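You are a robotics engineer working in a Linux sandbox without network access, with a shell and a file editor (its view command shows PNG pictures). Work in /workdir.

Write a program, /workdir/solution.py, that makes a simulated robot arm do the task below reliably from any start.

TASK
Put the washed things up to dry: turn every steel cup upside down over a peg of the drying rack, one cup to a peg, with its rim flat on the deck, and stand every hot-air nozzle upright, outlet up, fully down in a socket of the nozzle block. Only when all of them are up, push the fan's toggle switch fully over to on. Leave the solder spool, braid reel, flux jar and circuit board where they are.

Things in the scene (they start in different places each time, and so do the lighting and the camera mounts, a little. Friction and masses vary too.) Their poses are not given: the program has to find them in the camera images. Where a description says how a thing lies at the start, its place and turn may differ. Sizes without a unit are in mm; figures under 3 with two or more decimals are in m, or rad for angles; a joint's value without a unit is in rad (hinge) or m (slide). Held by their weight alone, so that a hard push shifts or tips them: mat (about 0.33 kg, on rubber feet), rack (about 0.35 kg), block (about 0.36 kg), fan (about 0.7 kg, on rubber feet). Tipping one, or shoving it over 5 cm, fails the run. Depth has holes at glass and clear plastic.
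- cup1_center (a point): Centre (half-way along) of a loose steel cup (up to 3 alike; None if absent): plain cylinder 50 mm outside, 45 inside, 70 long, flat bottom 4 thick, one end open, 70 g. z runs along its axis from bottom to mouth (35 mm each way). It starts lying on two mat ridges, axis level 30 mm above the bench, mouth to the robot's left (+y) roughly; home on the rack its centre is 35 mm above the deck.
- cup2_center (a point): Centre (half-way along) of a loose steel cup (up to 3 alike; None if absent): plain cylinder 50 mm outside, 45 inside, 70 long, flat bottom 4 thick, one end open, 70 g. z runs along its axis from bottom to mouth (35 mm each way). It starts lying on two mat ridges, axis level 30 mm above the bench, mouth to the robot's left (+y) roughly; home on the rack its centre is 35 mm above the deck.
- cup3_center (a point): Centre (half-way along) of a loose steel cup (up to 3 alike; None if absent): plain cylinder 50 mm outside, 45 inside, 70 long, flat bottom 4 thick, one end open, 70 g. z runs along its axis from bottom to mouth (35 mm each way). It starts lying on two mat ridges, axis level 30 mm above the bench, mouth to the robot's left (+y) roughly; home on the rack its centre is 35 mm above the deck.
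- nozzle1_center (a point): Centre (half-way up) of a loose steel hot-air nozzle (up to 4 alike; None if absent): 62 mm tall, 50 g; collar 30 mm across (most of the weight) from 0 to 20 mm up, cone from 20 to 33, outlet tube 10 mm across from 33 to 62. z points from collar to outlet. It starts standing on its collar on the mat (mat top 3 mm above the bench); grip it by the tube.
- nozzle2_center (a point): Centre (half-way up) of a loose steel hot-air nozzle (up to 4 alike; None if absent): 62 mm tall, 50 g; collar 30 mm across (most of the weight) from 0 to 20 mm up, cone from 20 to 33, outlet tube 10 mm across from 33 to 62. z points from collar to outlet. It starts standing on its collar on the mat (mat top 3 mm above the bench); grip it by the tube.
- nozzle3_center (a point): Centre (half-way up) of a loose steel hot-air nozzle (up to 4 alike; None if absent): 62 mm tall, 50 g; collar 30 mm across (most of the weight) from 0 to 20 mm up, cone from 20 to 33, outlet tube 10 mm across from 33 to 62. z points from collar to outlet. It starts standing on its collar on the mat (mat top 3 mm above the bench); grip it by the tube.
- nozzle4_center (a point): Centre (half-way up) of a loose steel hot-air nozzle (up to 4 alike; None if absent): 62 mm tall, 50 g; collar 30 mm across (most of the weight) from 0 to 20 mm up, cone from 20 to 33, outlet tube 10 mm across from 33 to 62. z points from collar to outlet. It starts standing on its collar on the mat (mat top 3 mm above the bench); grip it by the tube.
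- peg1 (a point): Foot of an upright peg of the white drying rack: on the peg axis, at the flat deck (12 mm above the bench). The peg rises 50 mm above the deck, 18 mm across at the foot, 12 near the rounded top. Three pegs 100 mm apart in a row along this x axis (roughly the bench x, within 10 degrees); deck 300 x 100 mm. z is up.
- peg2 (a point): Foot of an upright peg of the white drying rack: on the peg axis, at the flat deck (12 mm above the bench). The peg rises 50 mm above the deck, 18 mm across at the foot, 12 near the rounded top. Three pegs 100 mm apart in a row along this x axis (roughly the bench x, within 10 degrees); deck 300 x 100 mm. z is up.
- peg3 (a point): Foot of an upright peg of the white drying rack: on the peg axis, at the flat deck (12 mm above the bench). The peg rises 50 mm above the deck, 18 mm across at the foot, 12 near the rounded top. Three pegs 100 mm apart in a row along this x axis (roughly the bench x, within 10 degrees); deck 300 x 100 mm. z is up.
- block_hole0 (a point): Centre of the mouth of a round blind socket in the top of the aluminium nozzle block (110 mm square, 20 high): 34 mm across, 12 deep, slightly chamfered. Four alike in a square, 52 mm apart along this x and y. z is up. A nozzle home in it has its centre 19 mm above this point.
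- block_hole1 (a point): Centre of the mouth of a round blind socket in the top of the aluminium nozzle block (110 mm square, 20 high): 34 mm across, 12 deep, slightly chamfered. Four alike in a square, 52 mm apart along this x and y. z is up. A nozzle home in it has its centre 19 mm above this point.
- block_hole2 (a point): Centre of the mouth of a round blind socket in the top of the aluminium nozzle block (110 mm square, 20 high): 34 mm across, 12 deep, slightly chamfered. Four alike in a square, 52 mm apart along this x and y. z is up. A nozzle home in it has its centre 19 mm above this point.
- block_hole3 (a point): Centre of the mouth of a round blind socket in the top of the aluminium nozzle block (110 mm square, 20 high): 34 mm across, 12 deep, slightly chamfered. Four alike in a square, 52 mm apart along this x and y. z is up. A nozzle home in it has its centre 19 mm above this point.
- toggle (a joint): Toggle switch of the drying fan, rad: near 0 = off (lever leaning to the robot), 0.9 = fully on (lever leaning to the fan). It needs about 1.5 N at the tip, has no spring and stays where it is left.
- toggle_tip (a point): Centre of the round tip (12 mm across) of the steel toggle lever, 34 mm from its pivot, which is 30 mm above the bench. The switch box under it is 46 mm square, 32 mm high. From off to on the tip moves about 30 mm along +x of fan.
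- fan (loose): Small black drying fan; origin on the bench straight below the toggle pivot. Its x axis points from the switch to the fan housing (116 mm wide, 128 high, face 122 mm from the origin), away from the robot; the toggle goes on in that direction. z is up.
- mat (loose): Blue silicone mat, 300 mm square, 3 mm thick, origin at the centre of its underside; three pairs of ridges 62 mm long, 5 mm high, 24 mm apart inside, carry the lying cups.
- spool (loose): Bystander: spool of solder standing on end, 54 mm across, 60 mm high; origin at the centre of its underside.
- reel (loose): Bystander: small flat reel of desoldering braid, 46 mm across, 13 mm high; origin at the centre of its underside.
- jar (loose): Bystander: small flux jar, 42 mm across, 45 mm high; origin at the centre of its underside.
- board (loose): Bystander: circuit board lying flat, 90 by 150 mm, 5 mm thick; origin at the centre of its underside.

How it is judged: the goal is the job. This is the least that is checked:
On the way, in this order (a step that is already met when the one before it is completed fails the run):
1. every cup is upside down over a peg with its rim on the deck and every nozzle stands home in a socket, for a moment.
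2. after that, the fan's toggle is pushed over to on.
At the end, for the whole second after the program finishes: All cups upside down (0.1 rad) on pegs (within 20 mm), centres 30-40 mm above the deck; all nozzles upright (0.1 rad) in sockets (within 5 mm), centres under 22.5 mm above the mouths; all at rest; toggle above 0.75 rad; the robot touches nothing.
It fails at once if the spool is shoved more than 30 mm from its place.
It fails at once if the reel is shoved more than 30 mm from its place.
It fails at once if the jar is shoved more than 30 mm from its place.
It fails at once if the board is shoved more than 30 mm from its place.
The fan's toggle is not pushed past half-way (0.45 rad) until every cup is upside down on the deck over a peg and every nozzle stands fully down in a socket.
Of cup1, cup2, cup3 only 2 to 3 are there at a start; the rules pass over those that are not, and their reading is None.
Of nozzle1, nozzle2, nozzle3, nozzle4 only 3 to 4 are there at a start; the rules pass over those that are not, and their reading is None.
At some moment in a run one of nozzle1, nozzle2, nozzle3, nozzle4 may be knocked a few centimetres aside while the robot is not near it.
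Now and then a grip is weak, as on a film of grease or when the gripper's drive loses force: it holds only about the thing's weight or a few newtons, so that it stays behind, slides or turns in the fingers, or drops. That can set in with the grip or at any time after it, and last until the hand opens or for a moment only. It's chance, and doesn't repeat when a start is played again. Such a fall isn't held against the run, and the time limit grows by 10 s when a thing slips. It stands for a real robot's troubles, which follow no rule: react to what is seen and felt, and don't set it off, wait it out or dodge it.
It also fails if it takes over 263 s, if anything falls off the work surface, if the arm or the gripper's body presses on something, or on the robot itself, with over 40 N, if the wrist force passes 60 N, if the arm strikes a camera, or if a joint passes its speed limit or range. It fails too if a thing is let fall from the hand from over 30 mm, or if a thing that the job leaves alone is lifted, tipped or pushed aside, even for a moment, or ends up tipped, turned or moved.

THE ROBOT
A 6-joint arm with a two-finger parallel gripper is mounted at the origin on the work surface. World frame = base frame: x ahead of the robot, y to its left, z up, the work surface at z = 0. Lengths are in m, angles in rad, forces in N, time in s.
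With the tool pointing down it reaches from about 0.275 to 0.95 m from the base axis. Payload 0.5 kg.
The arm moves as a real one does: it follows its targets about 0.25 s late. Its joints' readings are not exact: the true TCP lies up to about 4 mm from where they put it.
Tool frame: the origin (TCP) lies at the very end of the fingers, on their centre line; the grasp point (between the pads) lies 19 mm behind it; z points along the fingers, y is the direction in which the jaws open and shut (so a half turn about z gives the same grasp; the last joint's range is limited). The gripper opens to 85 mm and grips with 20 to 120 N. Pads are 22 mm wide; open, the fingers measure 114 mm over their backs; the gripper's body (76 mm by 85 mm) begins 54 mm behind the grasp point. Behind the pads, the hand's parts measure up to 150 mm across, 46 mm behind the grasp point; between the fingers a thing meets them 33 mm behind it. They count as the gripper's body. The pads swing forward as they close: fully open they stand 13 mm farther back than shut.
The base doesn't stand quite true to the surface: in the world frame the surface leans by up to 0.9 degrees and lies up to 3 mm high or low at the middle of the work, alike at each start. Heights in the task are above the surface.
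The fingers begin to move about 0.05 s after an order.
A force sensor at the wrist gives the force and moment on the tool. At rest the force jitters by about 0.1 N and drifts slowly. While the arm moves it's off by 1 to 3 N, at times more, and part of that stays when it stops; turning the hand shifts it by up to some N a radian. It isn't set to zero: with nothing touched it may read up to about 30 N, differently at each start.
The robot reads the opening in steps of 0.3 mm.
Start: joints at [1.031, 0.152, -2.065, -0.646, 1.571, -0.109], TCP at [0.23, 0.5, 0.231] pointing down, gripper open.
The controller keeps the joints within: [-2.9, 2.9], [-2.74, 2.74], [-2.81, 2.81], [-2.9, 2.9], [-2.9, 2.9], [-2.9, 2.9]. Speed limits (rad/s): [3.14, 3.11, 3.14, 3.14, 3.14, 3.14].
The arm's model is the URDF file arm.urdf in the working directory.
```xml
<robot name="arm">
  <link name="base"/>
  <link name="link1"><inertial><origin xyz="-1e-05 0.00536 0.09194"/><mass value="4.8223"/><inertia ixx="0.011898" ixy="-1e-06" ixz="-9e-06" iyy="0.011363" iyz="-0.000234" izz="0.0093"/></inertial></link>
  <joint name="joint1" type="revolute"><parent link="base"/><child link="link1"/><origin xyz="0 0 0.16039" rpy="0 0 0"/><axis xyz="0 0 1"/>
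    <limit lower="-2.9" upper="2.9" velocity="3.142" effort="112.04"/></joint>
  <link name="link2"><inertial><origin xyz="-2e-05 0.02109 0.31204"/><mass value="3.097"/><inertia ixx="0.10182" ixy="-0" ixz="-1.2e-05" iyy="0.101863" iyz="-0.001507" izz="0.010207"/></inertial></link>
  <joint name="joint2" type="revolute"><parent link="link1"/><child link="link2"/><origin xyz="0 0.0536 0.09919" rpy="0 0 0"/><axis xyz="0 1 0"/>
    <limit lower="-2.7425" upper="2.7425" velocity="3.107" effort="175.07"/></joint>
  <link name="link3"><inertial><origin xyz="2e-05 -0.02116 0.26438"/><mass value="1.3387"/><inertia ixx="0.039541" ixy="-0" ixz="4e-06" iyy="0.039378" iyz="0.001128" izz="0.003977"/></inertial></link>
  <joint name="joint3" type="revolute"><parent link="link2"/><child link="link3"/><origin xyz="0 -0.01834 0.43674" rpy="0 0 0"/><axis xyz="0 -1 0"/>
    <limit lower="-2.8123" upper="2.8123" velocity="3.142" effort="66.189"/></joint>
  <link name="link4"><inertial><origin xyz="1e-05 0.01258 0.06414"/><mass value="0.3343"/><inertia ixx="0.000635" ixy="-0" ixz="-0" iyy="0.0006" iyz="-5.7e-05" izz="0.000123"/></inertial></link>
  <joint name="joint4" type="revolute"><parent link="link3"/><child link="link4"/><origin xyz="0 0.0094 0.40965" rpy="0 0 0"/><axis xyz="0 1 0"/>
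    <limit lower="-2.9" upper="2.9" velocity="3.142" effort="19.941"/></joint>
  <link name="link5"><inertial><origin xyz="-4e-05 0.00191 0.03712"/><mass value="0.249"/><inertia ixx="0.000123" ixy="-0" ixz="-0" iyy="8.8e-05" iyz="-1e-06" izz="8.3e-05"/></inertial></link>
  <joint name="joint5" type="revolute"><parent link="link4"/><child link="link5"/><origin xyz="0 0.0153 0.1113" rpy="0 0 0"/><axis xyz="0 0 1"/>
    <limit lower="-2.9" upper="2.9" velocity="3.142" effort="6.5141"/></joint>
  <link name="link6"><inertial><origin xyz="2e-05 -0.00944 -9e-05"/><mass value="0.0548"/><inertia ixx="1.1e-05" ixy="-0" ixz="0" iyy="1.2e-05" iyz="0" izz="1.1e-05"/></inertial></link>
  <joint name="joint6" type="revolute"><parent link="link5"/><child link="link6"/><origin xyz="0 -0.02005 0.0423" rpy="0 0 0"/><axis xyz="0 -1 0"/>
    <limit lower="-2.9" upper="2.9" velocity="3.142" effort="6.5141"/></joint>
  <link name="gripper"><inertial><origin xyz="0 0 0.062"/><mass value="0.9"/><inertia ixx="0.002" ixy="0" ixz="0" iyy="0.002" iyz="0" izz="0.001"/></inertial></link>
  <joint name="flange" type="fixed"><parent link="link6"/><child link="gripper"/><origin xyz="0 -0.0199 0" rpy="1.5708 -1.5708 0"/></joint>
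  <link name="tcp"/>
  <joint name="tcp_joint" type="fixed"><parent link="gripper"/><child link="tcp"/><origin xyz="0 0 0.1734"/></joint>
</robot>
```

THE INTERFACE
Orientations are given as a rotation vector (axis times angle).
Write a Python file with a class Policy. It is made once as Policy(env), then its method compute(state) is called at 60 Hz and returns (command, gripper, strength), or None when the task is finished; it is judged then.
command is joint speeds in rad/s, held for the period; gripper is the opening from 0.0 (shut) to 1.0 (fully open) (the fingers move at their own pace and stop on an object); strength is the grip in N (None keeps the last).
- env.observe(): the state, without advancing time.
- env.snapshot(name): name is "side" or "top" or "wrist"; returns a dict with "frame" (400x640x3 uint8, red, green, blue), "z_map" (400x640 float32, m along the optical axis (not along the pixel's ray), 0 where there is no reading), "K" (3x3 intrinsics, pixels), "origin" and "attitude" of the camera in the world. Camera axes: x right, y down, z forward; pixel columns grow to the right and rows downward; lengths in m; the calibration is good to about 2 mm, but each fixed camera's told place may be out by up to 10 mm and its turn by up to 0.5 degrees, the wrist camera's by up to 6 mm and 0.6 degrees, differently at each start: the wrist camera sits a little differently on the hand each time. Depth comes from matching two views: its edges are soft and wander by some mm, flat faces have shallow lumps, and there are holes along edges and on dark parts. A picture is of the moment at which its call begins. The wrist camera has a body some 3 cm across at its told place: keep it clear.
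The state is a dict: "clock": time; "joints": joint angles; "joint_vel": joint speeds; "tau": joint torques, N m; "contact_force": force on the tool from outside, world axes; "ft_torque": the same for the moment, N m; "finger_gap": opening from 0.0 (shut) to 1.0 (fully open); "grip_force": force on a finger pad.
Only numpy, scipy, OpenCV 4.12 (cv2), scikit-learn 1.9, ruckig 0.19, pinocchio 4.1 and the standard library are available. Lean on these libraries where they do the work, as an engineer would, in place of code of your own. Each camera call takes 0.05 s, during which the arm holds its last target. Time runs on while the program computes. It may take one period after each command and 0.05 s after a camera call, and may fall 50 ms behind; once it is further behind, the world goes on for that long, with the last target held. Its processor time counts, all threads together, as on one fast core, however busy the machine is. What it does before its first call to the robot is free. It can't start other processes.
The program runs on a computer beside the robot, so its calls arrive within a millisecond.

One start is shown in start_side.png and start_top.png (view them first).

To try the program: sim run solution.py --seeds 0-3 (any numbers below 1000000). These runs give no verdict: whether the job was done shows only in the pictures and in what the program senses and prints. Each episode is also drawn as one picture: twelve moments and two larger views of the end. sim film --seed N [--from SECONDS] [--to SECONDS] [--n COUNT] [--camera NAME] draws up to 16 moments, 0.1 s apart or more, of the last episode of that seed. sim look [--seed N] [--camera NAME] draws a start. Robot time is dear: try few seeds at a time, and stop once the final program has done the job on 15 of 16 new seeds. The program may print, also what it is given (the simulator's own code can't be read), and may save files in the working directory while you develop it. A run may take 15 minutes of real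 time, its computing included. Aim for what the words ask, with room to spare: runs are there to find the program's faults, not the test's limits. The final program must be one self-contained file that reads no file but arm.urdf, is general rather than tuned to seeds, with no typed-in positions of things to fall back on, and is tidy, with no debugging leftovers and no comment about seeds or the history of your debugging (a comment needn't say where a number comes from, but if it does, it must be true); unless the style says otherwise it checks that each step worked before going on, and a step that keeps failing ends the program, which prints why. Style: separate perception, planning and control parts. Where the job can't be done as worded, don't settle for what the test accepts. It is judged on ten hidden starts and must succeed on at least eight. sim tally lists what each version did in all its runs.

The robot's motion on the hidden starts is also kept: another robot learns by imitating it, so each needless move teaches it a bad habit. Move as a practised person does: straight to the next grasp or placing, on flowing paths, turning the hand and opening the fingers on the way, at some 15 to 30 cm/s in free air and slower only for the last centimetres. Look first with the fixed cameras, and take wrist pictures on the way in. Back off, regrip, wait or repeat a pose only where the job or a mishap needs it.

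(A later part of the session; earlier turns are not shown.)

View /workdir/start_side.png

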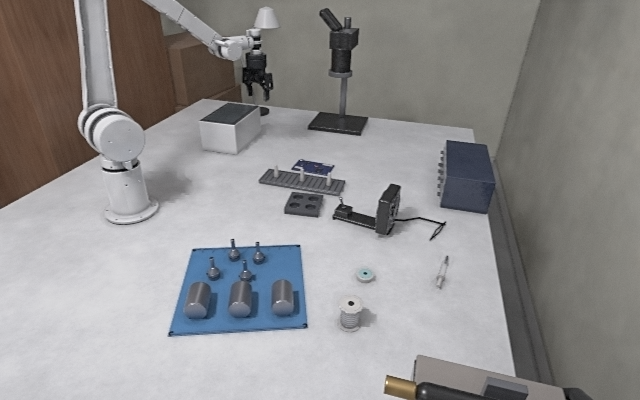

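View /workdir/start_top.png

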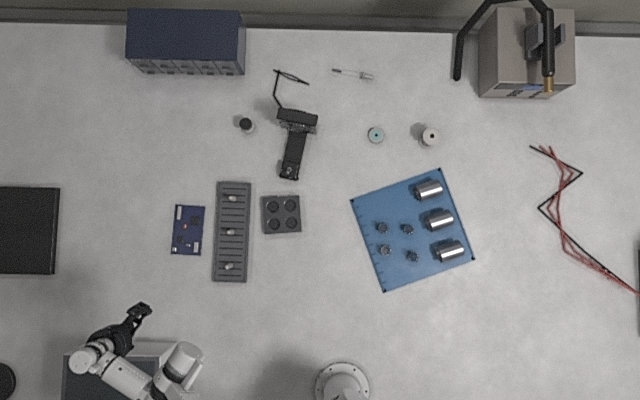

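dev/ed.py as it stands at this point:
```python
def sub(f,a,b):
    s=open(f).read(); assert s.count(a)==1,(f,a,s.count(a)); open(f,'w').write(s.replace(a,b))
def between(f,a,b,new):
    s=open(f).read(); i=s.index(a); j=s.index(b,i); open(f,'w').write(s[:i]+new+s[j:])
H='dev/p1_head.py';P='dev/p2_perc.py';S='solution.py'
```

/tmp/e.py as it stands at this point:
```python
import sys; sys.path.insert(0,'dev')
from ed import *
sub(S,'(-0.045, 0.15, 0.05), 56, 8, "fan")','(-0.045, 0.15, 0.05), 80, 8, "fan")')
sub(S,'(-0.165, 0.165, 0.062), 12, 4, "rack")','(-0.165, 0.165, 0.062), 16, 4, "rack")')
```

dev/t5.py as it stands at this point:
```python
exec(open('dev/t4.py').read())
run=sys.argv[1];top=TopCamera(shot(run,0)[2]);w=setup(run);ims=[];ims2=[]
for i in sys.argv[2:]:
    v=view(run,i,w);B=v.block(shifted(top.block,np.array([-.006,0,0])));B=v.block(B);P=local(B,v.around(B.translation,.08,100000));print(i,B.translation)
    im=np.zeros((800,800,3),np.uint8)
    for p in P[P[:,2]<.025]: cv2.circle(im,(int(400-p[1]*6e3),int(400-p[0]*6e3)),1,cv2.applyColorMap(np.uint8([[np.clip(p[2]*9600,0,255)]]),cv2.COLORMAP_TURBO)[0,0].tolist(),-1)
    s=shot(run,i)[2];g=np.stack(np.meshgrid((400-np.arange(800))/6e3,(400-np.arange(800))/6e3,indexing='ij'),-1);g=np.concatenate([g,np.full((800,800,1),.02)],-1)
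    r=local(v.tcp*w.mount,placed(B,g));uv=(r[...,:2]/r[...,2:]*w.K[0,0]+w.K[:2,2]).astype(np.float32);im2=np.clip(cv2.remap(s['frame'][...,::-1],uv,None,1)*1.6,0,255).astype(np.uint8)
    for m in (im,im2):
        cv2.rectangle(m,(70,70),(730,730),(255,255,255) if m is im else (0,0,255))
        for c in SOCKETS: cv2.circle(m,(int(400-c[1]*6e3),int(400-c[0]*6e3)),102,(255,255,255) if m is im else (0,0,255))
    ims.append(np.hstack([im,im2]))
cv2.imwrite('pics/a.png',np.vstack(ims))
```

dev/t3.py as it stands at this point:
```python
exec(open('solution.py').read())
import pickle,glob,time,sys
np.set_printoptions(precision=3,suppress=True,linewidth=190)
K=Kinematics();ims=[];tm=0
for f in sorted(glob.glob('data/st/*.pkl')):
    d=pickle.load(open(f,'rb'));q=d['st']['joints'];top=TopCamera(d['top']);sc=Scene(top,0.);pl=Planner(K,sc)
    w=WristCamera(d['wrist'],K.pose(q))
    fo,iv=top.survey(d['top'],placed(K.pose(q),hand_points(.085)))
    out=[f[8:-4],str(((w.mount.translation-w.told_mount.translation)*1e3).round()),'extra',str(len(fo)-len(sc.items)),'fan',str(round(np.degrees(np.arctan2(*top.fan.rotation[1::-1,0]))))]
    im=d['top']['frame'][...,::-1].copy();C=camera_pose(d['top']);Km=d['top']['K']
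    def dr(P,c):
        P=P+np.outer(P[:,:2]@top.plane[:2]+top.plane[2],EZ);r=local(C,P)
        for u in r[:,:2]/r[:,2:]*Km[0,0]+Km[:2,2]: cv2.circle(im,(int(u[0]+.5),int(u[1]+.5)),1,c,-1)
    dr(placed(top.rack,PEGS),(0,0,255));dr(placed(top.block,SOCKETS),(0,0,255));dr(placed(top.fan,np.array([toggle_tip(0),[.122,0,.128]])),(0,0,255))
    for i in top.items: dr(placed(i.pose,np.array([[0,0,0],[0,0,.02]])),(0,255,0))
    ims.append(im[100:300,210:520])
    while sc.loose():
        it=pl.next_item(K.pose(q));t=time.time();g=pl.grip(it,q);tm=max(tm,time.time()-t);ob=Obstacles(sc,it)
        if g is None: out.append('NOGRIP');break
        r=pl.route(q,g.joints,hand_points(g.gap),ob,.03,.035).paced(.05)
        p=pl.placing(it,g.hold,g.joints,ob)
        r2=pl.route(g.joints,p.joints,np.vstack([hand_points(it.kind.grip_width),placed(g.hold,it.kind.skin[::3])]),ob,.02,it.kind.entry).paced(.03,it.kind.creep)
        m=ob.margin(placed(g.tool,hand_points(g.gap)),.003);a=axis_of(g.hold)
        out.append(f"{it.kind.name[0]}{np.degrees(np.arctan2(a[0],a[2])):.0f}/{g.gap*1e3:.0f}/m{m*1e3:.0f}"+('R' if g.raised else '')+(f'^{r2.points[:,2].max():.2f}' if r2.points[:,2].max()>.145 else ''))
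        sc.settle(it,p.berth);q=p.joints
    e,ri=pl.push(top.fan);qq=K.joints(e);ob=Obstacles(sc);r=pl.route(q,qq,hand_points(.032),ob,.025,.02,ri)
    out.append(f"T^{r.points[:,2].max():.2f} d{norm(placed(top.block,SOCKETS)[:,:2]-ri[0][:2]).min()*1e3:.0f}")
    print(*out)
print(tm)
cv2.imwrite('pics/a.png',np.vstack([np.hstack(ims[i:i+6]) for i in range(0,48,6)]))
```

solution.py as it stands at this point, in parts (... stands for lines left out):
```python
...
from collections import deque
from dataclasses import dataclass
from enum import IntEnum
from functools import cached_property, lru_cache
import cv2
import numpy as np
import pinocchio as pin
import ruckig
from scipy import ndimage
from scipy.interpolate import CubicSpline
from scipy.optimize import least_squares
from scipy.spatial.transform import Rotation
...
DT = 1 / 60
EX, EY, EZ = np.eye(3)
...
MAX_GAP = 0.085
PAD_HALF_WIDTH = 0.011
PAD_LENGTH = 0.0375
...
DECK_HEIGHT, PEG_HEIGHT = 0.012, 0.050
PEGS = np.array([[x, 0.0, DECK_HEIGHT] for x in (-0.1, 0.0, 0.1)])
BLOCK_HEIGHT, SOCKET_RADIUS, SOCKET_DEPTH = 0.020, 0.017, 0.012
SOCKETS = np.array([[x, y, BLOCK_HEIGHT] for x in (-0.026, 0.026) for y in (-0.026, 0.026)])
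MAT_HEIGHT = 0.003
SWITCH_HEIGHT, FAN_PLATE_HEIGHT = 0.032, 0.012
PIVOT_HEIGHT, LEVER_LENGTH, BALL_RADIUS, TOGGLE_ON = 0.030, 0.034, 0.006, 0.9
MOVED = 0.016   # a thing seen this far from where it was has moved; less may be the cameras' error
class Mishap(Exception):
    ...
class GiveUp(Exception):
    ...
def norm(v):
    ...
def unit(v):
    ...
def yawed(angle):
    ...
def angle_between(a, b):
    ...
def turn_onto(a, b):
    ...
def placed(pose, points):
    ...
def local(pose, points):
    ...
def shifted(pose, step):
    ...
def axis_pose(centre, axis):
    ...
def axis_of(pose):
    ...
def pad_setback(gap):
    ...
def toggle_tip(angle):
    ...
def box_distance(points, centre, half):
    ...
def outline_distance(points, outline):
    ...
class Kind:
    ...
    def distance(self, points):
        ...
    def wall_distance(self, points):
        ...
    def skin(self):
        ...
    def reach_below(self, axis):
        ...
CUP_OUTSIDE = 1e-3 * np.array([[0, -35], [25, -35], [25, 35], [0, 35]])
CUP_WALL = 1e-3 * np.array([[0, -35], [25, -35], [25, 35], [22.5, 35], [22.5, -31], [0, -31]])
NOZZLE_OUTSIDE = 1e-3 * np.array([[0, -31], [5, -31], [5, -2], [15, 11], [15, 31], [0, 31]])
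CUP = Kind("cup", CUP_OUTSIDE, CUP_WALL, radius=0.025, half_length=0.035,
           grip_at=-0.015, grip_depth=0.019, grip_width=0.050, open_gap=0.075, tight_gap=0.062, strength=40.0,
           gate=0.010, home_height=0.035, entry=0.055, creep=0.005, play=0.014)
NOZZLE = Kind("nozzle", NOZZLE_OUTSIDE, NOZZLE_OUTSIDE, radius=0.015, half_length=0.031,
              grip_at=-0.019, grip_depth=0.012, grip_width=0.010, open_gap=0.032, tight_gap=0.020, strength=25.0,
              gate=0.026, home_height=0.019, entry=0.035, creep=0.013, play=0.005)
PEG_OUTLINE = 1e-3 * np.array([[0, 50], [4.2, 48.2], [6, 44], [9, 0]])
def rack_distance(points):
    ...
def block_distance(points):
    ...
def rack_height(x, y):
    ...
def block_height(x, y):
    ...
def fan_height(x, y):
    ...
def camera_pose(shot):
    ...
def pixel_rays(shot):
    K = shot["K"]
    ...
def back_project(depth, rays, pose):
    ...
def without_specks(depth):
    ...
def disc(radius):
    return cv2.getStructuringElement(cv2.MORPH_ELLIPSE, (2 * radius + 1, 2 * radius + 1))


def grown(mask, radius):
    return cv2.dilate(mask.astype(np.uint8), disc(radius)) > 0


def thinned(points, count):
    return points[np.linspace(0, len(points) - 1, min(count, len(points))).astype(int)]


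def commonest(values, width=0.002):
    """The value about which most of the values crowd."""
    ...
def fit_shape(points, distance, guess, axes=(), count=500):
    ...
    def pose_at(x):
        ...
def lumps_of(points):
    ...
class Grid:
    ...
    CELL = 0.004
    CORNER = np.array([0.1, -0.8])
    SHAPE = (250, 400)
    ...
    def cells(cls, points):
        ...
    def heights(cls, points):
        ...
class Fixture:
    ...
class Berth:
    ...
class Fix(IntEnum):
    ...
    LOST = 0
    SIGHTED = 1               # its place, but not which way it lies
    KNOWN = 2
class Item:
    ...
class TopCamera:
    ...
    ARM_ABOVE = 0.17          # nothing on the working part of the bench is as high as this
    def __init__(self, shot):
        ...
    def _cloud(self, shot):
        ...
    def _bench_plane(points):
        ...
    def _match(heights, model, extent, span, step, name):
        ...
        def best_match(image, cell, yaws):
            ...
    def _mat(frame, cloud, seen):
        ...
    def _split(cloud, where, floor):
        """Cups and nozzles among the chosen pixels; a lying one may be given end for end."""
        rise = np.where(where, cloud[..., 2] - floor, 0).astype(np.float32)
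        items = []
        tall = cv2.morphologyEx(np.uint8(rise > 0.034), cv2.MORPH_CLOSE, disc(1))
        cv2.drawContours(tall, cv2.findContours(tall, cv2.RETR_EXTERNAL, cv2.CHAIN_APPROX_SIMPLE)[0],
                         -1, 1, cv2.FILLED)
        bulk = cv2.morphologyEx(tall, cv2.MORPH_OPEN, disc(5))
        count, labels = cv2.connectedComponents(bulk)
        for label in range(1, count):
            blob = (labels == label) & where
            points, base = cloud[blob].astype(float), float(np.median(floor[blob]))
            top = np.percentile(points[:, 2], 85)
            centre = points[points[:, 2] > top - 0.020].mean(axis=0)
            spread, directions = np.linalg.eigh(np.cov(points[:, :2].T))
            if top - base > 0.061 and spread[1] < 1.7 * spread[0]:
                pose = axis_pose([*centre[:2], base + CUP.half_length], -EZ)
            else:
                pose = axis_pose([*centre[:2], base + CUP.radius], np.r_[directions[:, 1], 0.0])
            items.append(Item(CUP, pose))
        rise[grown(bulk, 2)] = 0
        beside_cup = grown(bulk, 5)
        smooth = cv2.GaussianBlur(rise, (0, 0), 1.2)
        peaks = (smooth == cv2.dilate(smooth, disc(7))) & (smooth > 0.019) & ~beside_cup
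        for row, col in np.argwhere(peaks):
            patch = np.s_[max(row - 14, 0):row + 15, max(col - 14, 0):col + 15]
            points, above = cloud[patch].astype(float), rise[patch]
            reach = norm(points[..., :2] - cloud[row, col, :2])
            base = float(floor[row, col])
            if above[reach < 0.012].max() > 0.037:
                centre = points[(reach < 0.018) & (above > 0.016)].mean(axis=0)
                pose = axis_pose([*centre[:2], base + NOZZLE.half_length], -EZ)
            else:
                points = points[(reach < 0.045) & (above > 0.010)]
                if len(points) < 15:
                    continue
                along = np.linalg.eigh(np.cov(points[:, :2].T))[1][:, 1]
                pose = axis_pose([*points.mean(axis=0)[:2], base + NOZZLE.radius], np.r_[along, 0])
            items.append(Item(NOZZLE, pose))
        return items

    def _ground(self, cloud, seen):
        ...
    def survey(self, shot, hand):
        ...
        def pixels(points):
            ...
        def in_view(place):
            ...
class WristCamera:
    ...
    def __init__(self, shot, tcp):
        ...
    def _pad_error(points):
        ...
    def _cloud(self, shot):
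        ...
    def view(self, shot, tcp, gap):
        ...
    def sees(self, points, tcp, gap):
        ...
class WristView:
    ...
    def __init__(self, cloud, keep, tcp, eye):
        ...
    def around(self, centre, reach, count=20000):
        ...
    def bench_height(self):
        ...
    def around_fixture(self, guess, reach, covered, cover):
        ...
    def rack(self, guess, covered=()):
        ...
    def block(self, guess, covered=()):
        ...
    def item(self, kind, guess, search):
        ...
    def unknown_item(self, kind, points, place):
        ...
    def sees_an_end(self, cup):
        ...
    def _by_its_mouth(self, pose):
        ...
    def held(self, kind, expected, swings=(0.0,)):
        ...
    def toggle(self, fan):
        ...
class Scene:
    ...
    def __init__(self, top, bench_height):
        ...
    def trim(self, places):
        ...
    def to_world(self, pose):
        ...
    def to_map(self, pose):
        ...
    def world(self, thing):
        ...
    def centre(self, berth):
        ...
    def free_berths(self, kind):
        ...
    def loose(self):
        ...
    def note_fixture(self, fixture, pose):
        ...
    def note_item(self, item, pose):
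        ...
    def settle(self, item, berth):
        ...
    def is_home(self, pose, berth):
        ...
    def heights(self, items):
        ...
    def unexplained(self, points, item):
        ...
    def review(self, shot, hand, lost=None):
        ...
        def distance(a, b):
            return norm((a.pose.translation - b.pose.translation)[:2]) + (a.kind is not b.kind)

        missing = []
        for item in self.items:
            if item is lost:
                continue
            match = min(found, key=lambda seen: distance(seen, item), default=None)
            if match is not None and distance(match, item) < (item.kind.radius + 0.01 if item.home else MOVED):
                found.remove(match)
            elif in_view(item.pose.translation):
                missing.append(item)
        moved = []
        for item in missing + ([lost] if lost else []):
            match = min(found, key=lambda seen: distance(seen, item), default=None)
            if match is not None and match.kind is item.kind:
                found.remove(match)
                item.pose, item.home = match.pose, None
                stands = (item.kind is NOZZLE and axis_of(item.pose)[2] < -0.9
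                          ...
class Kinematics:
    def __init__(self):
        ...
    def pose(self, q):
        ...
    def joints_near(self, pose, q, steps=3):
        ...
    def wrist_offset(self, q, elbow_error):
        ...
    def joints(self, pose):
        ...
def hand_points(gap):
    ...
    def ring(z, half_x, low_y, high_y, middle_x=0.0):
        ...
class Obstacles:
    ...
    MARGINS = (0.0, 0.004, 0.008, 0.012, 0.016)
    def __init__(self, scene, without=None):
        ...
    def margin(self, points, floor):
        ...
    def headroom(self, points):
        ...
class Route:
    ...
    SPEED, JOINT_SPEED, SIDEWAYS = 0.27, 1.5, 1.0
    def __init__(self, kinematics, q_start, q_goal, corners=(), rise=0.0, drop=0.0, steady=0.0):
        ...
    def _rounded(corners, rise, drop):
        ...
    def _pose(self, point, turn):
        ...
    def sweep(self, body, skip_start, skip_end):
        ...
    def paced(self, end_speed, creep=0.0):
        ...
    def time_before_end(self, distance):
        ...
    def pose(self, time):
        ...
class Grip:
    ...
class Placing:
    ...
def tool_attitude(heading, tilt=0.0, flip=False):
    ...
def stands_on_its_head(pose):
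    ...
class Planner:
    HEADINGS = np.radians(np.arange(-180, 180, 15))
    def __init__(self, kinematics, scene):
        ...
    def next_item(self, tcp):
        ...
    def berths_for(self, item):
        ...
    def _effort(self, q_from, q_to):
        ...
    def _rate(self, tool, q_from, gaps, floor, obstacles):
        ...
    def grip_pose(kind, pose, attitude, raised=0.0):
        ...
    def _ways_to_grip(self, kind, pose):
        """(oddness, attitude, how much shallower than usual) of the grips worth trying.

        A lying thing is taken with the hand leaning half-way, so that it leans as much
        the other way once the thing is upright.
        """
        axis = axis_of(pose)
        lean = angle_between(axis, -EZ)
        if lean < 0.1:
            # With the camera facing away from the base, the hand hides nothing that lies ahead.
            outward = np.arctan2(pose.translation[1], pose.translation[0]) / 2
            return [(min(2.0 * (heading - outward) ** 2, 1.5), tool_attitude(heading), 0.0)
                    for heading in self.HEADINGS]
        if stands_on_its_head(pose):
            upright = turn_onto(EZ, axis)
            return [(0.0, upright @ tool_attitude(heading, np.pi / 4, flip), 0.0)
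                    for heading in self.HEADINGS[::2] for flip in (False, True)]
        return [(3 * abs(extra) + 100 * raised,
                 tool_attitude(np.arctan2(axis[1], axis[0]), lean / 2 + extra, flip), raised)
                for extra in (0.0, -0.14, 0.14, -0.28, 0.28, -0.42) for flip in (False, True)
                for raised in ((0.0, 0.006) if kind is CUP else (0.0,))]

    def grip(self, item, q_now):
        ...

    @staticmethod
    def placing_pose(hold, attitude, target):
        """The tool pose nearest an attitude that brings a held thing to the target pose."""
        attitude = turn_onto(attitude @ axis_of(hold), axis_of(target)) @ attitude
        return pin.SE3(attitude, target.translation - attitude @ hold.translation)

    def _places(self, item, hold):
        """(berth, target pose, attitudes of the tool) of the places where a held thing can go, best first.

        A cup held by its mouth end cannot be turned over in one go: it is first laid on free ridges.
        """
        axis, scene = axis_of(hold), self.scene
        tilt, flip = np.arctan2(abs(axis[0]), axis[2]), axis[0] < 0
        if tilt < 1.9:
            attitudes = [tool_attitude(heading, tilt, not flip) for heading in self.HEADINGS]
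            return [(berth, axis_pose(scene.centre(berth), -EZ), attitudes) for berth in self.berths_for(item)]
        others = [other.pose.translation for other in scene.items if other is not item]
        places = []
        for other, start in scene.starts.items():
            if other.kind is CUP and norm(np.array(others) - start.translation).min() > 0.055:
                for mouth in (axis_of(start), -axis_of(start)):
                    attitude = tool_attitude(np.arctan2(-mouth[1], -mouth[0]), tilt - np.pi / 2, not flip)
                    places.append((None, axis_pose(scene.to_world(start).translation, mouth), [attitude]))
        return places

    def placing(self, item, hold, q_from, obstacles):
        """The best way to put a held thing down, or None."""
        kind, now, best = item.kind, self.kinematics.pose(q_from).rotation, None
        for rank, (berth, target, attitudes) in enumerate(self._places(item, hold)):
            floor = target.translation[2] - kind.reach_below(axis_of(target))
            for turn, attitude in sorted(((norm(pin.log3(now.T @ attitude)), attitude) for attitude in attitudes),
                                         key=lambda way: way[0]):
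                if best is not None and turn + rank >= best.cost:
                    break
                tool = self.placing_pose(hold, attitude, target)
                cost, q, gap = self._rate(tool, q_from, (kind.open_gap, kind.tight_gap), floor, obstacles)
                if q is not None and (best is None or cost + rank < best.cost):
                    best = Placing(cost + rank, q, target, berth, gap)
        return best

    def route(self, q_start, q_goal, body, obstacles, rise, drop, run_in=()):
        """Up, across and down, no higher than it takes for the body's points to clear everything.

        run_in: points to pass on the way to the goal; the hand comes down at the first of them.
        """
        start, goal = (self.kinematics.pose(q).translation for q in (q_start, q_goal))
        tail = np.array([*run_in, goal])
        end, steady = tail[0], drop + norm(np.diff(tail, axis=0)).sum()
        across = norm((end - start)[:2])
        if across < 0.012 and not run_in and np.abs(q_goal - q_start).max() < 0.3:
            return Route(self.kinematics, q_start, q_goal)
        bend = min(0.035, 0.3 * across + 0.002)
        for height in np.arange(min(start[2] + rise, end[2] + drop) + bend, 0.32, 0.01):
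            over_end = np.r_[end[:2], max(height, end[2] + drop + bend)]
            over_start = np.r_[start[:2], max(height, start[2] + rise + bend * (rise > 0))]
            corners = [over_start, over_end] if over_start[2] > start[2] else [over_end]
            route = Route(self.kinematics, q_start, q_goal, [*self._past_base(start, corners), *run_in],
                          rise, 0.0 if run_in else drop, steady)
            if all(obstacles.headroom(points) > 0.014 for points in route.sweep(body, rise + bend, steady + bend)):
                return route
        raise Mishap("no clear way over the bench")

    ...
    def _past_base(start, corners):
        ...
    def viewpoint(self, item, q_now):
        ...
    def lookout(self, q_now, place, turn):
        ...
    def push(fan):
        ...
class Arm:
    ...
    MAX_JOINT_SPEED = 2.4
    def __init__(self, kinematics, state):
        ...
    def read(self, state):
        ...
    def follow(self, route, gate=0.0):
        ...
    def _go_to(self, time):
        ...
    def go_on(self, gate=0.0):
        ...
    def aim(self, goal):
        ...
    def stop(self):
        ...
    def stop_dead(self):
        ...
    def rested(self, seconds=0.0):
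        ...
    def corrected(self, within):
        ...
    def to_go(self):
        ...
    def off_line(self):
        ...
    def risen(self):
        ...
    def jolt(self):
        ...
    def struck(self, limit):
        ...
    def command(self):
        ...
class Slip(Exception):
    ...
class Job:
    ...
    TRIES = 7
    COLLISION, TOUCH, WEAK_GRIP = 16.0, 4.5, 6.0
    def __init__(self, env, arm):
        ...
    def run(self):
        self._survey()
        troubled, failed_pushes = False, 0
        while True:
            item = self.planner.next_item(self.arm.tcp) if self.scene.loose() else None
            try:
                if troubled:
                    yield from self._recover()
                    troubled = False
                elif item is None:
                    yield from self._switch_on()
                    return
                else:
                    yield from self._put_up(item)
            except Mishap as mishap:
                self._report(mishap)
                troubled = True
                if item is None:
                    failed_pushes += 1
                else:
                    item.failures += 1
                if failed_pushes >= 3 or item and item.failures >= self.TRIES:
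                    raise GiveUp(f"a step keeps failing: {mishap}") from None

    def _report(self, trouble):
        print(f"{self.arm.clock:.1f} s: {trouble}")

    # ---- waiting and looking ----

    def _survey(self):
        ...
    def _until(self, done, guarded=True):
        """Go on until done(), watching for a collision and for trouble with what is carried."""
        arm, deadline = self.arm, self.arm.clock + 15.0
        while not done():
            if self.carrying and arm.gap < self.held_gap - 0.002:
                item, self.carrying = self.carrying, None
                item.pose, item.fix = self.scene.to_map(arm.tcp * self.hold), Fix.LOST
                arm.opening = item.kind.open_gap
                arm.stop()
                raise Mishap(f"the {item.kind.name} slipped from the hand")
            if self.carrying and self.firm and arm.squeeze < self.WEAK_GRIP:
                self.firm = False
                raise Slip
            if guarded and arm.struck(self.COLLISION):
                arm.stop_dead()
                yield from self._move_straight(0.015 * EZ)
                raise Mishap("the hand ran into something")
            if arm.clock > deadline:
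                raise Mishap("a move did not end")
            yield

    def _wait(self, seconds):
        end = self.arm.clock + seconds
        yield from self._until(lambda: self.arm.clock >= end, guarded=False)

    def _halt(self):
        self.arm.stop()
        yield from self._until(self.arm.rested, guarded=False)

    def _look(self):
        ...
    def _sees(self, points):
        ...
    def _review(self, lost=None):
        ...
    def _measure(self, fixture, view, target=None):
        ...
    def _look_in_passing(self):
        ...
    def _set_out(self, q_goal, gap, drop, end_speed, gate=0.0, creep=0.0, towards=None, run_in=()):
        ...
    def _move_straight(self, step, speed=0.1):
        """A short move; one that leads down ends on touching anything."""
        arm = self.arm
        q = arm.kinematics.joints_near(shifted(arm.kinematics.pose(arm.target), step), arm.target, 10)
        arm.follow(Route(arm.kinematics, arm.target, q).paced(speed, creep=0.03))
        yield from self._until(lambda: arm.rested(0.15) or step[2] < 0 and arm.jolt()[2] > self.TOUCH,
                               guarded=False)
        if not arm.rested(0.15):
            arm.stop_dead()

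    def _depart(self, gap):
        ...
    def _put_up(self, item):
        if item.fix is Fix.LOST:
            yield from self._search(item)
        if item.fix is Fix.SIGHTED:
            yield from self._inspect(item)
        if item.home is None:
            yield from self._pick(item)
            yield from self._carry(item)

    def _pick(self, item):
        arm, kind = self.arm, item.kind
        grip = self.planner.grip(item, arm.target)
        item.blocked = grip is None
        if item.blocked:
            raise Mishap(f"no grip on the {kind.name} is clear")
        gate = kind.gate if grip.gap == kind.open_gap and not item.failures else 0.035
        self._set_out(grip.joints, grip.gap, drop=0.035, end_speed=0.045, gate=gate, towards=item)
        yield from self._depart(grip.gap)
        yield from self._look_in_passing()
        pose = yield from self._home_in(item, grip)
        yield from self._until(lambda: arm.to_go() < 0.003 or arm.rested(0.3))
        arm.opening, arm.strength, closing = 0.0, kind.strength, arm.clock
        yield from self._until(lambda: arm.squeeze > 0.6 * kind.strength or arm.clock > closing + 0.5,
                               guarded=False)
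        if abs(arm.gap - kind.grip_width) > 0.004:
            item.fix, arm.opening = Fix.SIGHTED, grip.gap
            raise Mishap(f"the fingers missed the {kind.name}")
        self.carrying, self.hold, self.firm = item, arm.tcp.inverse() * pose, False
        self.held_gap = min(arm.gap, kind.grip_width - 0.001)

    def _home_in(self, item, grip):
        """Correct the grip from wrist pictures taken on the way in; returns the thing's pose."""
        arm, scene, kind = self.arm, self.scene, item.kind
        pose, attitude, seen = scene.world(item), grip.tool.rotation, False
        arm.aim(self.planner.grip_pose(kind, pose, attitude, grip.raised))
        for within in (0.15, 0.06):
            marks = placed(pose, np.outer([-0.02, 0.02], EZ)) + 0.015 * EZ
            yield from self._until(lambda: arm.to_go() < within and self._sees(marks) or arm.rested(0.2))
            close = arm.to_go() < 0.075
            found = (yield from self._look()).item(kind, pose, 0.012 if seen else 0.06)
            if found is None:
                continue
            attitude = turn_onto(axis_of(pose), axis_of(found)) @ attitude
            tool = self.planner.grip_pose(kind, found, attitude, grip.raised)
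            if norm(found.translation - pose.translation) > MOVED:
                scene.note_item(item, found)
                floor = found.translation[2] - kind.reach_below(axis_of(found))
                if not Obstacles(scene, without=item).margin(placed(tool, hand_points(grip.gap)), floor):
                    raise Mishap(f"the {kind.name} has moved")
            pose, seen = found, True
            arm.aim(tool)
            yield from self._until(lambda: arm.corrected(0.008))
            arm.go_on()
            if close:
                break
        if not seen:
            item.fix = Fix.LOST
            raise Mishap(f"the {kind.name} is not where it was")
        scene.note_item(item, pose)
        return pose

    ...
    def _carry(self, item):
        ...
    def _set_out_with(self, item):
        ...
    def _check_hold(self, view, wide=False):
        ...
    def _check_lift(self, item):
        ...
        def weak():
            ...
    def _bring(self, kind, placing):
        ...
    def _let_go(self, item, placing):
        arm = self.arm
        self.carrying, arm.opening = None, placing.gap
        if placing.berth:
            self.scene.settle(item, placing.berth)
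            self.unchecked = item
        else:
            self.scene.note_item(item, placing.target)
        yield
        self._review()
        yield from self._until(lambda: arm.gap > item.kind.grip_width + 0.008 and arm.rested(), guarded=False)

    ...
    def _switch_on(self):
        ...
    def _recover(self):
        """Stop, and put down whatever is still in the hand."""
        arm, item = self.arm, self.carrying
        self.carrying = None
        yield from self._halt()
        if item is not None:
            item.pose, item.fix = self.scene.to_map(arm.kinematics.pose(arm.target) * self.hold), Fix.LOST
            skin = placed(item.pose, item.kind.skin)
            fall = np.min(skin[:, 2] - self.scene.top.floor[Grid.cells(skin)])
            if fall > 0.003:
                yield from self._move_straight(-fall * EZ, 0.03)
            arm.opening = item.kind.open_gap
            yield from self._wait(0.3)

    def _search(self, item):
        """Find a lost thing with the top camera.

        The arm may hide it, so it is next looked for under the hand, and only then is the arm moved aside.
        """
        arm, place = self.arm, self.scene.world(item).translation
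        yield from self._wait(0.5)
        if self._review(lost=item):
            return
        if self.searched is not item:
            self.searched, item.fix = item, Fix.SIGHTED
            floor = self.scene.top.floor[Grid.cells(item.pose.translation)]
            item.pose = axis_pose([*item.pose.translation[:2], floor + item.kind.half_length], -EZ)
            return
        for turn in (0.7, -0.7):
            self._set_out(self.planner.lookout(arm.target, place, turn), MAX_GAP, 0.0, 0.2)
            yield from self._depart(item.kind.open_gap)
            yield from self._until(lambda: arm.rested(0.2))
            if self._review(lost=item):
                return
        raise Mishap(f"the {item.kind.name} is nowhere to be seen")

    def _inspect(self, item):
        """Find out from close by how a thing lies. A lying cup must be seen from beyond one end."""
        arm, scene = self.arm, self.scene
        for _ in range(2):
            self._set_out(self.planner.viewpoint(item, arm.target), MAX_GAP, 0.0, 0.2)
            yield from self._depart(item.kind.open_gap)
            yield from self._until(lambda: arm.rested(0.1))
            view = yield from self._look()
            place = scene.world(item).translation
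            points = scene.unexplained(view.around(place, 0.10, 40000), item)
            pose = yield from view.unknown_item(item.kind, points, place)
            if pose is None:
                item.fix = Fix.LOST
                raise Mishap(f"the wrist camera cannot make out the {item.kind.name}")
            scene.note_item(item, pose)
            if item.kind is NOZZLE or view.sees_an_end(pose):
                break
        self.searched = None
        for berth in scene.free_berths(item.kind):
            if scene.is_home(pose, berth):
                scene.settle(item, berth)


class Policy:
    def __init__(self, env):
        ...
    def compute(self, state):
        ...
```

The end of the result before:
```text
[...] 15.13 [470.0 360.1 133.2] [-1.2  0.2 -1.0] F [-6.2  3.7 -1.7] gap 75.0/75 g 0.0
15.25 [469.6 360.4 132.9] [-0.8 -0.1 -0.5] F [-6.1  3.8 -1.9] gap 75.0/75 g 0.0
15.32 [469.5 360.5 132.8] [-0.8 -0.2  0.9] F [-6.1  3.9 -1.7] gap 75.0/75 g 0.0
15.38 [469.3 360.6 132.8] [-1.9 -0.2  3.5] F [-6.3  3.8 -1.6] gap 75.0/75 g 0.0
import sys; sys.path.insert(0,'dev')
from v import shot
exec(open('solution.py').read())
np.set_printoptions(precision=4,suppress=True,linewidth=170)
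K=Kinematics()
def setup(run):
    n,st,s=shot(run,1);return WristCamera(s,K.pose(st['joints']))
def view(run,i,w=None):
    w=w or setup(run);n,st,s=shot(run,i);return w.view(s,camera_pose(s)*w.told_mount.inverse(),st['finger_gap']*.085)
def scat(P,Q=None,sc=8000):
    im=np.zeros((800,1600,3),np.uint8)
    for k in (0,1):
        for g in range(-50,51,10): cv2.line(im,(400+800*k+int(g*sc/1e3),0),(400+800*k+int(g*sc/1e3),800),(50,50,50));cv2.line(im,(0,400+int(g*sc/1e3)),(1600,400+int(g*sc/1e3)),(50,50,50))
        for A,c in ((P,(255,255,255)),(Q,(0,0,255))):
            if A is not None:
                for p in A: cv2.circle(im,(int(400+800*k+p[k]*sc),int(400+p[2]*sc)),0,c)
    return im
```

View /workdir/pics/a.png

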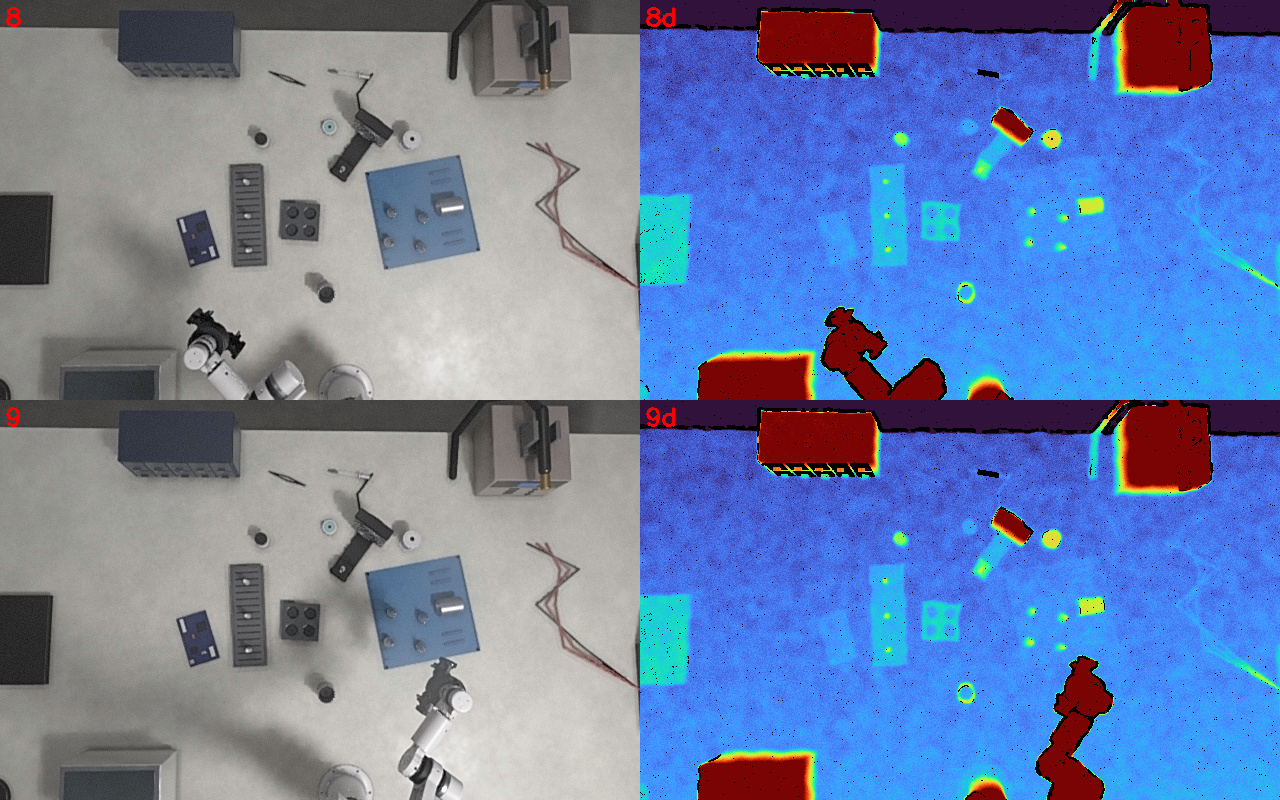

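```bash
cd /workdir && cat > /tmp/e.py <<'E'
import sys; sys.path.insert(0,'dev')
from ed import *
sub(S,'''def thinned(points, count):''','''def enclosed(mask):
    """The holes in a mask."""
    mask = cv2.morphologyEx(mask.astype(np.uint8), cv2.MORPH_CLOSE, disc(1))
    outlines, _ = cv2.findContours(mask, cv2.RETR_EXTERNAL, cv2.CHAIN_APPROX_SIMPLE)
    return cv2.drawContours(mask.copy(), outlines, -1, 1, cv2.FILLED) - mask


def thinned(points, count):''')
between(S,'''        items = []
        tall = cv2.morph''','''        rise[grown(bulk, 2)] = 0''','''        mouths = cv2.morphologyEx(enclosed(rise > 0.015), cv2.MORPH_OPEN, disc(2))
        rise[grown(mouths, 4)] = 2 * CUP.half_length      # a cup that stands mouth up shows as a thin ring
        tall = np.uint8(rise > 0.034)
        bulk = cv2.morphologyEx(cv2.morphologyEx(tall, cv2.MORPH_CLOSE, disc(1)) | enclosed(tall),
                                cv2.MORPH_OPEN, disc(5))
        count, labels = cv2.connectedComponents(bulk)
        items = []
        for label in range(1, count):
            blob = (labels == label) & where
            points, above, base = cloud[blob].astype(float), rise[blob], float(np.median(floor[blob]))
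            top = np.percentile(above, 85)
            centre = points[above > top - 0.020].mean(axis=0)
            spread, directions = np.linalg.eigh(np.cov(points[:, :2].T))
            if top > 0.061 and spread[1] < 1.7 * spread[0]:
                pose = axis_pose([*centre[:2], base + CUP.half_length], -EZ)
            else:
                pose = axis_pose([*centre[:2], base + CUP.radius], np.r_[directions[:, 1], 0.0])
            items.append(Item(CUP, pose))
''')
sub(S,'''            if match is not None and match.kind is item.kind:
                found.remove(match)
                item.pose, item.home = match.pose, None
                stands = (item.kind is NOZZLE and''','''            if match is not None and (match.kind is item.kind or item is lost):
                found.remove(match)
                item.pose, item.home = match.pose, None
                stands = (item.kind is match.kind is NOZZLE and''')
sub(S,'''        return [(3 * abs(extra) + 100 * raised,
                 tool_attitude(np.arctan2(axis[1], axis[0]), lean / 2 + extra, flip), raised)
                for extra in (0.0, -0.14, 0.14, -0.28, 0.28, -0.42) for flip in (False, True)
''','''        return [(3 * abs(extra) + 100 * raised,
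                 tool_attitude(np.arctan2(axis[1], axis[0]), lean / 2 + extra, flip), raised)
                for extra in (0.0, -0.14, 0.14, -0.28, 0.28, -0.42, -0.78, -1.2) for flip in (False, True)
''')
between(S,'''    def _places(self, item, hold):''','''    def route(self, q_start''','''    def _places(self, item, hold):
        """(cost, berth, target pose, attitudes of the tool) of the places for a held thing, best first.

        A cup that cannot be turned over in one go is first laid on free ridges.
        """
        axis, scene = axis_of(hold), self.scene
        tilt, flip = np.arctan2(abs(axis[0]), axis[2]), axis[0] > 0
        if tilt < 1.3:
            attitudes = [tool_attitude(heading, tilt, flip) for heading in self.HEADINGS]
            for rank, berth in enumerate(self.berths_for(item)):
                yield rank, berth, axis_pose(scene.centre(berth), -EZ), attitudes
        if item.kind is not CUP:
            return
        others = np.array([other.pose.translation for other in scene.items if other is not item])
        for other, start in scene.starts.items():
            if other.kind is CUP and norm(others - start.translation).min() > 0.055:
                for cost, mouth in ((10.0, axis_of(start)), (10.5, -axis_of(start))):
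                    attitude = tool_attitude(np.arctan2(-mouth[1], -mouth[0]), tilt - np.pi / 2, flip)
                    yield cost, None, axis_pose(scene.to_world(start).translation, mouth), [attitude]

    def placing(self, item, hold, q_from, obstacles):
        """The best way to put a held thing down, or None."""
        kind, now, best = item.kind, self.kinematics.pose(q_from).rotation, None
        for extra, berth, target, attitudes in self._places(item, hold):
            floor = target.translation[2] - kind.reach_below(axis_of(target))
            turns = [norm(pin.log3(now.T @ attitude)) for attitude in attitudes]
            for i in np.argsort(turns):
                if best is not None and turns[i] + extra >= best.cost:
                    break
                tool = self.placing_pose(hold, attitudes[i], target)
                cost, q, gap = self._rate(tool, q_from, (kind.open_gap, kind.tight_gap), floor, obstacles)
                if q is not None and (best is None or cost + extra < best.cost):
                    best = Placing(cost + extra, q, target, berth, gap)
        return best

''')
sub(S,'''        self.arm.stop()
        yield from self._until(self.arm.rested, guarded=False)
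''','''        self.arm.stop()
        yield from self._until(lambda: self.arm.rested(0.25), guarded=False)
''')
sub(S,'''.paced(speed, creep=0.03))''','''.paced(speed, creep=norm(step)))''')
sub(S,'''        else:
            self.scene.note_item(item, placing.target)
''','''        else:
            item.failures += 1
            self.scene.note_item(item, placing.target)
''')
between(S,'''        arm, item = self.arm, self.carrying
        self.carrying = None
''','''    def _search(self''','''        arm, item = self.arm, self.carrying
        self.firm = False
        yield from self._halt()
        if item is not None:
            skin = placed(self.scene.to_map(arm.tcp * self.hold), item.kind.skin)
            fall = np.min(skin[:, 2] - self.scene.top.floor[Grid.cells(skin)])
            if fall > 0.003:
                yield from self._move_straight(-fall * EZ, 0.04)
            self._lose()
            yield from self._wait(0.3)

''')
sub(S,'''                item, self.carrying = self.carrying, None
                item.pose, item.fix = self.scene.to_map(arm.tcp * self.hold), Fix.LOST
                arm.opening = item.kind.open_gap
                arm.stop()
                raise Mishap(f"the {item.kind.name} slipped from the hand")
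''','''                arm.stop()
                raise Mishap(f"the {self._lose().kind.name} slipped from the hand")
''')
sub(S,'''    def _wait(self, seconds):''','''    def _lose(self):
        """Open the hand, and count what it held as lost."""
        item, self.carrying = self.carrying, None
        item.pose, item.fix = self.scene.to_map(self.arm.tcp * self.hold), Fix.LOST
        self.arm.opening = item.kind.open_gap
        return item

    def _wait(self, seconds):''')
sub(S,'''            self.searched, item.fix = item, Fix.SIGHTED
''','''            item.fix = Fix.SIGHTED
''')
sub(S,'''                item.fix = Fix.LOST
                raise Mishap(f"the wrist camera cannot make out''','''                item.fix, self.searched = Fix.LOST, item
                raise Mishap(f"the wrist camera cannot make out''')
sub(S,'''        yield from self._wait(0.5)
        if self._review(lost=item):''','''        yield from self._wait(0.7)
        if self._review(lost=item):''')
between(S,'''            except Mishap as mishap:
                self._report(mishap)''','''    def _report(self''','''            except Mishap as mishap:
                self._report(mishap)
                troubled = True
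                if item is None:
                    failed_pushes += 1
                else:
                    item.failures += 1
                if failed_pushes >= 3:
                    raise GiveUp(f"the fan cannot be switched on: {mishap}") from None
            if item and item.failures >= self.TRIES and item.home is None and not troubled:
                raise GiveUp(f"{self.TRIES} tries at one {item.kind.name} have failed")

''')
E
cp solution.py dev/bak1.py; python /tmp/e.py; grep -n "def run" -A30 solution.py
```

```text
1398:    def run(self):
1399-        self._survey()
1400-        troubled, failed_pushes = False, 0
1401-        while True:
1402-            item = self.planner.next_item(self.arm.tcp) if self.scene.loose() else None
1403-            try:
1404-                if troubled:
1405-                    yield from self._recover()
1406-                    troubled = False
1407-                elif item is None:
1408-                    yield from self._switch_on()
1409-                    return
1410-                else:
1411-                    yield from self._put_up(item)
1412-            except Mishap as mishap:
1413-                self._report(mishap)
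1414-                troubled = True
1415-                if item is None:
1416-                    failed_pushes += 1
1417-                else:
1418-                    item.failures += 1
1419-                if failed_pushes >= 3:
1420-                    raise GiveUp(f"the fan cannot be switched on: {mishap}") from None
1421-            if item and item.failures >= self.TRIES and item.home is None and not troubled:
1422-                raise GiveUp(f"{self.TRIES} tries at one {item.kind.name} have failed")
1423-
1424-    def _report(self, trouble):
1425-        print(f"{self.arm.clock:.1f} s: {trouble}")
1426-
1427-    # ---- waiting and looking ----
1428-
```

```bash
cd /workdir && cat > /tmp/e.py <<'E'
import sys; sys.path.insert(0,'dev')
from ed import *
between(S,'''                if failed_pushes >= 3:''','''    def _report(self''','''                if failed_pushes >= 3 or item and item.failures >= self.TRIES:
                    raise GiveUp(f"a step keeps failing: {mishap}") from None

''')
sub(S,'''            item.failures += 1
            self.scene.note_item(item, placing.target)
''','''            self.scene.note_item(item, placing.target)
''')
between(S,'''        if item.home is None:
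            yield from self._pick(item)''','''        gate = kind.gate if''','''        if item.home is not None:
            return
        grip = self.planner.grip(item, self.arm.target)
        item.blocked = grip is None
        if grip is not None:
            yield from self._pick(item, grip)
            yield from self._carry(item)
            if item.home is None:
                raise Mishap(f"the {item.kind.name} had to be laid down for another grip")
        elif all(other.blocked for other in self.scene.loose()):
            item.fix = Fix.SIGHTED
            raise Mishap(f"no grip on the {item.kind.name} is clear")

    def _pick(self, item, grip):
        arm, kind = self.arm, item.kind
''')
E
python /tmp/e.py; cat > dev/t5.py <<'E'
exec(open('dev/t4.py').read())
import pickle,glob,time
n,st,s=shot('5108_899',0);top=TopCamera(s)
for i in (8,9):
    n,st,s=shot('5108_899',i);print([(x.kind.name,x.pose.translation,axis_of(x.pose)) for x in top.survey(s,placed(K.pose(st['joints']),hand_points(.085)))[0]])
rng=np.random.default_rng(0);res={}
for f in sorted(glob.glob('data/st/*.pkl'))[::2]:
    d=pickle.load(open(f,'rb'));q=d['st']['joints'];top=TopCamera(d['top']);sc=Scene(top,0.);pl=Planner(K,sc)
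    for kind in (CUP,NOZZLE):
      it=[i for i in sc.items if i.kind is kind][0];keep=it.pose
      H=cv2.dilate(sc.heights(o for o in sc.items if o is not it),disc(1))
      for k in range(12):
        mode=['lie','lie','up','down'][k%4]
        if kind is NOZZLE and mode=='up': continue
        a=rng.uniform(-np.pi,np.pi);ax={'lie':np.array([np.cos(a),np.sin(a),0.]),'up':EZ,'down':-EZ}[mode]
        while True:
            p=np.array([rng.uniform(.22,.75),rng.uniform(-.35,.45),kind.reach_below(ax)+.001]);it.pose=axis_pose(p,ax)
            if H[Grid.cells(placed(it.pose,kind.skin))].max()<.008 and norm(p[:2])>.27: break
        t=time.time();g=pl.grip(it,q);t=time.time()-t
        r='none' if g is None else 'berth' if pl.placing(it,g.hold,g.joints,Obstacles(sc,it)).berth else 'ridge'
        res.setdefault((kind.name,mode,r),[]).append(t)
        if r=='none':print(kind.name,mode,p,ax)
      it.pose=keep
    if kind is NOZZLE:
      for it in [i for i in sc.items if i.kind is CUP]:pass
for k in sorted(res):print(k,len(res[k]),max(res[k]))
E
python dev/t5.py; python dev/t3.py | awk '{print}' | grep -v "extra 0" 
```

```text
[('cup', array([ 0.5449, -0.3172,  0.027 ]), array([-0.1302,  0.9915,  0.    ])), ('cup', array([0.2924, 0.0498, 0.037 ]), array([ 0.,  0., -1.])), ('nozzle', array([ 0.5278, -0.1455,  0.033 ]), array([ 0.,  0., -1.])), ('nozzle', array([ 0.5092, -0.2394,  0.033 ]), array([ 0.,  0., -1.])), ('nozzle', array([ 0.4377, -0.1368,  0.033 ]), array([ 0.,  0., -1.])), ('nozzle', array([ 0.4236, -0.2295,  0.033 ]), array([ 0.,  0., -1.]))]
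[('cup', array([ 0.544, -0.32 ,  0.027]), array([-0.1643,  0.9864,  0.    ])), ('cup', array([0.2912, 0.0493, 0.037 ]), array([ 0.,  0., -1.])), ('nozzle', array([ 0.5282, -0.1453,  0.033 ]), array([ 0.,  0., -1.])), ('nozzle', array([ 0.5105, -0.2373,  0.033 ]), array([ 0.,  0., -1.])), ('nozzle', array([ 0.4379, -0.1366,  0.033 ]), array([ 0.,  0., -1.]))]
nozzle lie [0.7229 0.018  0.016 ] [-0.9995  0.0308  0.    ]
cup down [0.3229 0.0708 0.036 ] [-0. -0. -1.]
cup down [ 0.2797 -0.0244  0.036 ] [-0. -0. -1.]
cup down [ 0.2697 -0.0369  0.036 ] [-0. -0. -1.]
nozzle lie [ 0.4724 -0.0072  0.016 ] [-0.8946 -0.4469  0.    ]
nozzle down [0.2413 0.2192 0.032 ] [-0. -0. -1.]
nozzle lie [ 0.3106 -0.0367  0.016 ] [ 0.5906 -0.807   0.    ]
cup lie [ 0.2591 -0.1529  0.026 ] [0.7651 0.6439 0.    ]
nozzle lie [0.407  0.0659 0.016 ] [-0.8677 -0.4971  0.    ]
nozzle lie [ 0.2415 -0.1948  0.016 ] [ 0.8959 -0.4443  0.    ]
cup down [ 0.2456 -0.1914  0.036 ] [-0. -0. -1.]
nozzle down [ 0.2888 -0.0571  0.032 ] [-0. -0. -1.]
cup lie [ 0.7126 -0.1903  0.026 ] [-0.316  -0.9488  0.    ]
cup down [0.2859 0.143  0.036 ] [-0. -0. -1.]
cup down [ 0.3054 -0.0671  0.036 ] [-0. -0. -1.]
nozzle lie [ 0.6945 -0.1689  0.016 ] [-0.8412  0.5407  0.    ]
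nozzle lie [ 0.377  -0.0068  0.016 ] [ 0.7551 -0.6556  0.    ]
nozzle lie [ 0.2271 -0.22    0.016 ] [ 0.7614 -0.6483  0.    ]
nozzle lie [0.5212 0.0528 0.016 ] [-0.7867 -0.6173  0.    ]
cup down [ 0.2766 -0.1173  0.036 ] [-0. -0. -1.]
nozzle lie [ 0.3744 -0.136   0.016 ] [ 0.92   -0.3918  0.    ]
nozzle lie [ 0.7059 -0.231   0.016 ] [-0.952 -0.306  0.   ]
nozzle lie [ 0.5185 -0.2937  0.016 ] [0.1518 0.9884 0.    ]
nozzle down [0.28   0.0678 0.032 ] [-0. -0. -1.]
nozzle lie [0.4949 0.1405 0.016 ] [0.9082 0.4186 0.    ]
cup lie [ 0.2782 -0.113   0.026 ] [0.8419 0.5396 0.    ]
cup down [ 0.2293 -0.2461  0.036 ] [-0. -0. -1.]
cup down [0.2765 0.0875 0.036 ] [-0. -0. -1.]
cup down [0.2864 0.0172 0.036 ] [-0. -0. -1.]
nozzle down [ 0.3016 -0.0953  0.032 ] [-0. -0. -1.]
nozzle lie [ 0.7481 -0.0109  0.016 ] [-0.9451 -0.3268  0.    ]
cup down [0.3068 0.0653 0.036 ] [-0. -0. -1.]
nozzle lie [0.5806 0.1339 0.016 ] [-0.8878  0.4602  0.    ]
nozzle down [ 0.2824 -0.1718  0.032 ] [-0. -0. -1.]
cup down [ 0.2862 -0.0517  0.036 ] [-0. -0. -1.]
cup down [0.2226 0.2594 0.036 ] [-0. -0. -1.]
nozzle down [0.2319 0.1516 0.032 ] [-0. -0. -1.]
nozzle down [ 0.3268 -0.0509  0.032 ] [-0. -0. -1.]
cup down [ 0.3304 -0.002   0.036 ] [-0. -0. -1.]
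nozzle down [ 0.3156 -0.1464  0.032 ] [-0. -0. -1.]
nozzle down [ 0.2364 -0.1759  0.032 ] [-0. -0. -1.]
nozzle down [ 0.2632 -0.0928  0.032 ] [-0. -0. -1.]
nozzle lie [ 0.2702 -0.0757  0.016 ] [ 0.7398 -0.6729  0.    ]
('cup', 'down', 'berth') 58 0.023224353790283203
('cup', 'down', 'none') 14 0.014674663543701172
('cup', 'lie', 'berth') 122 0.0749959945678711
('cup', 'lie', 'none') 3 0.018639564514160156
('cup', 'lie', 'ridge') 19 0.03066420555114746
('cup', 'up', 'ridge') 72 0.03509879112243652
('nozzle', 'down', 'berth') 62 0.020364761352539062
('nozzle', 'down', 'none') 10 0.014329671859741211
('nozzle', 'lie', 'berth') 128 0.03652143478393555
('nozzle', 'lie', 'none') 16 0.011385202407836914
0.06579756736755371
```

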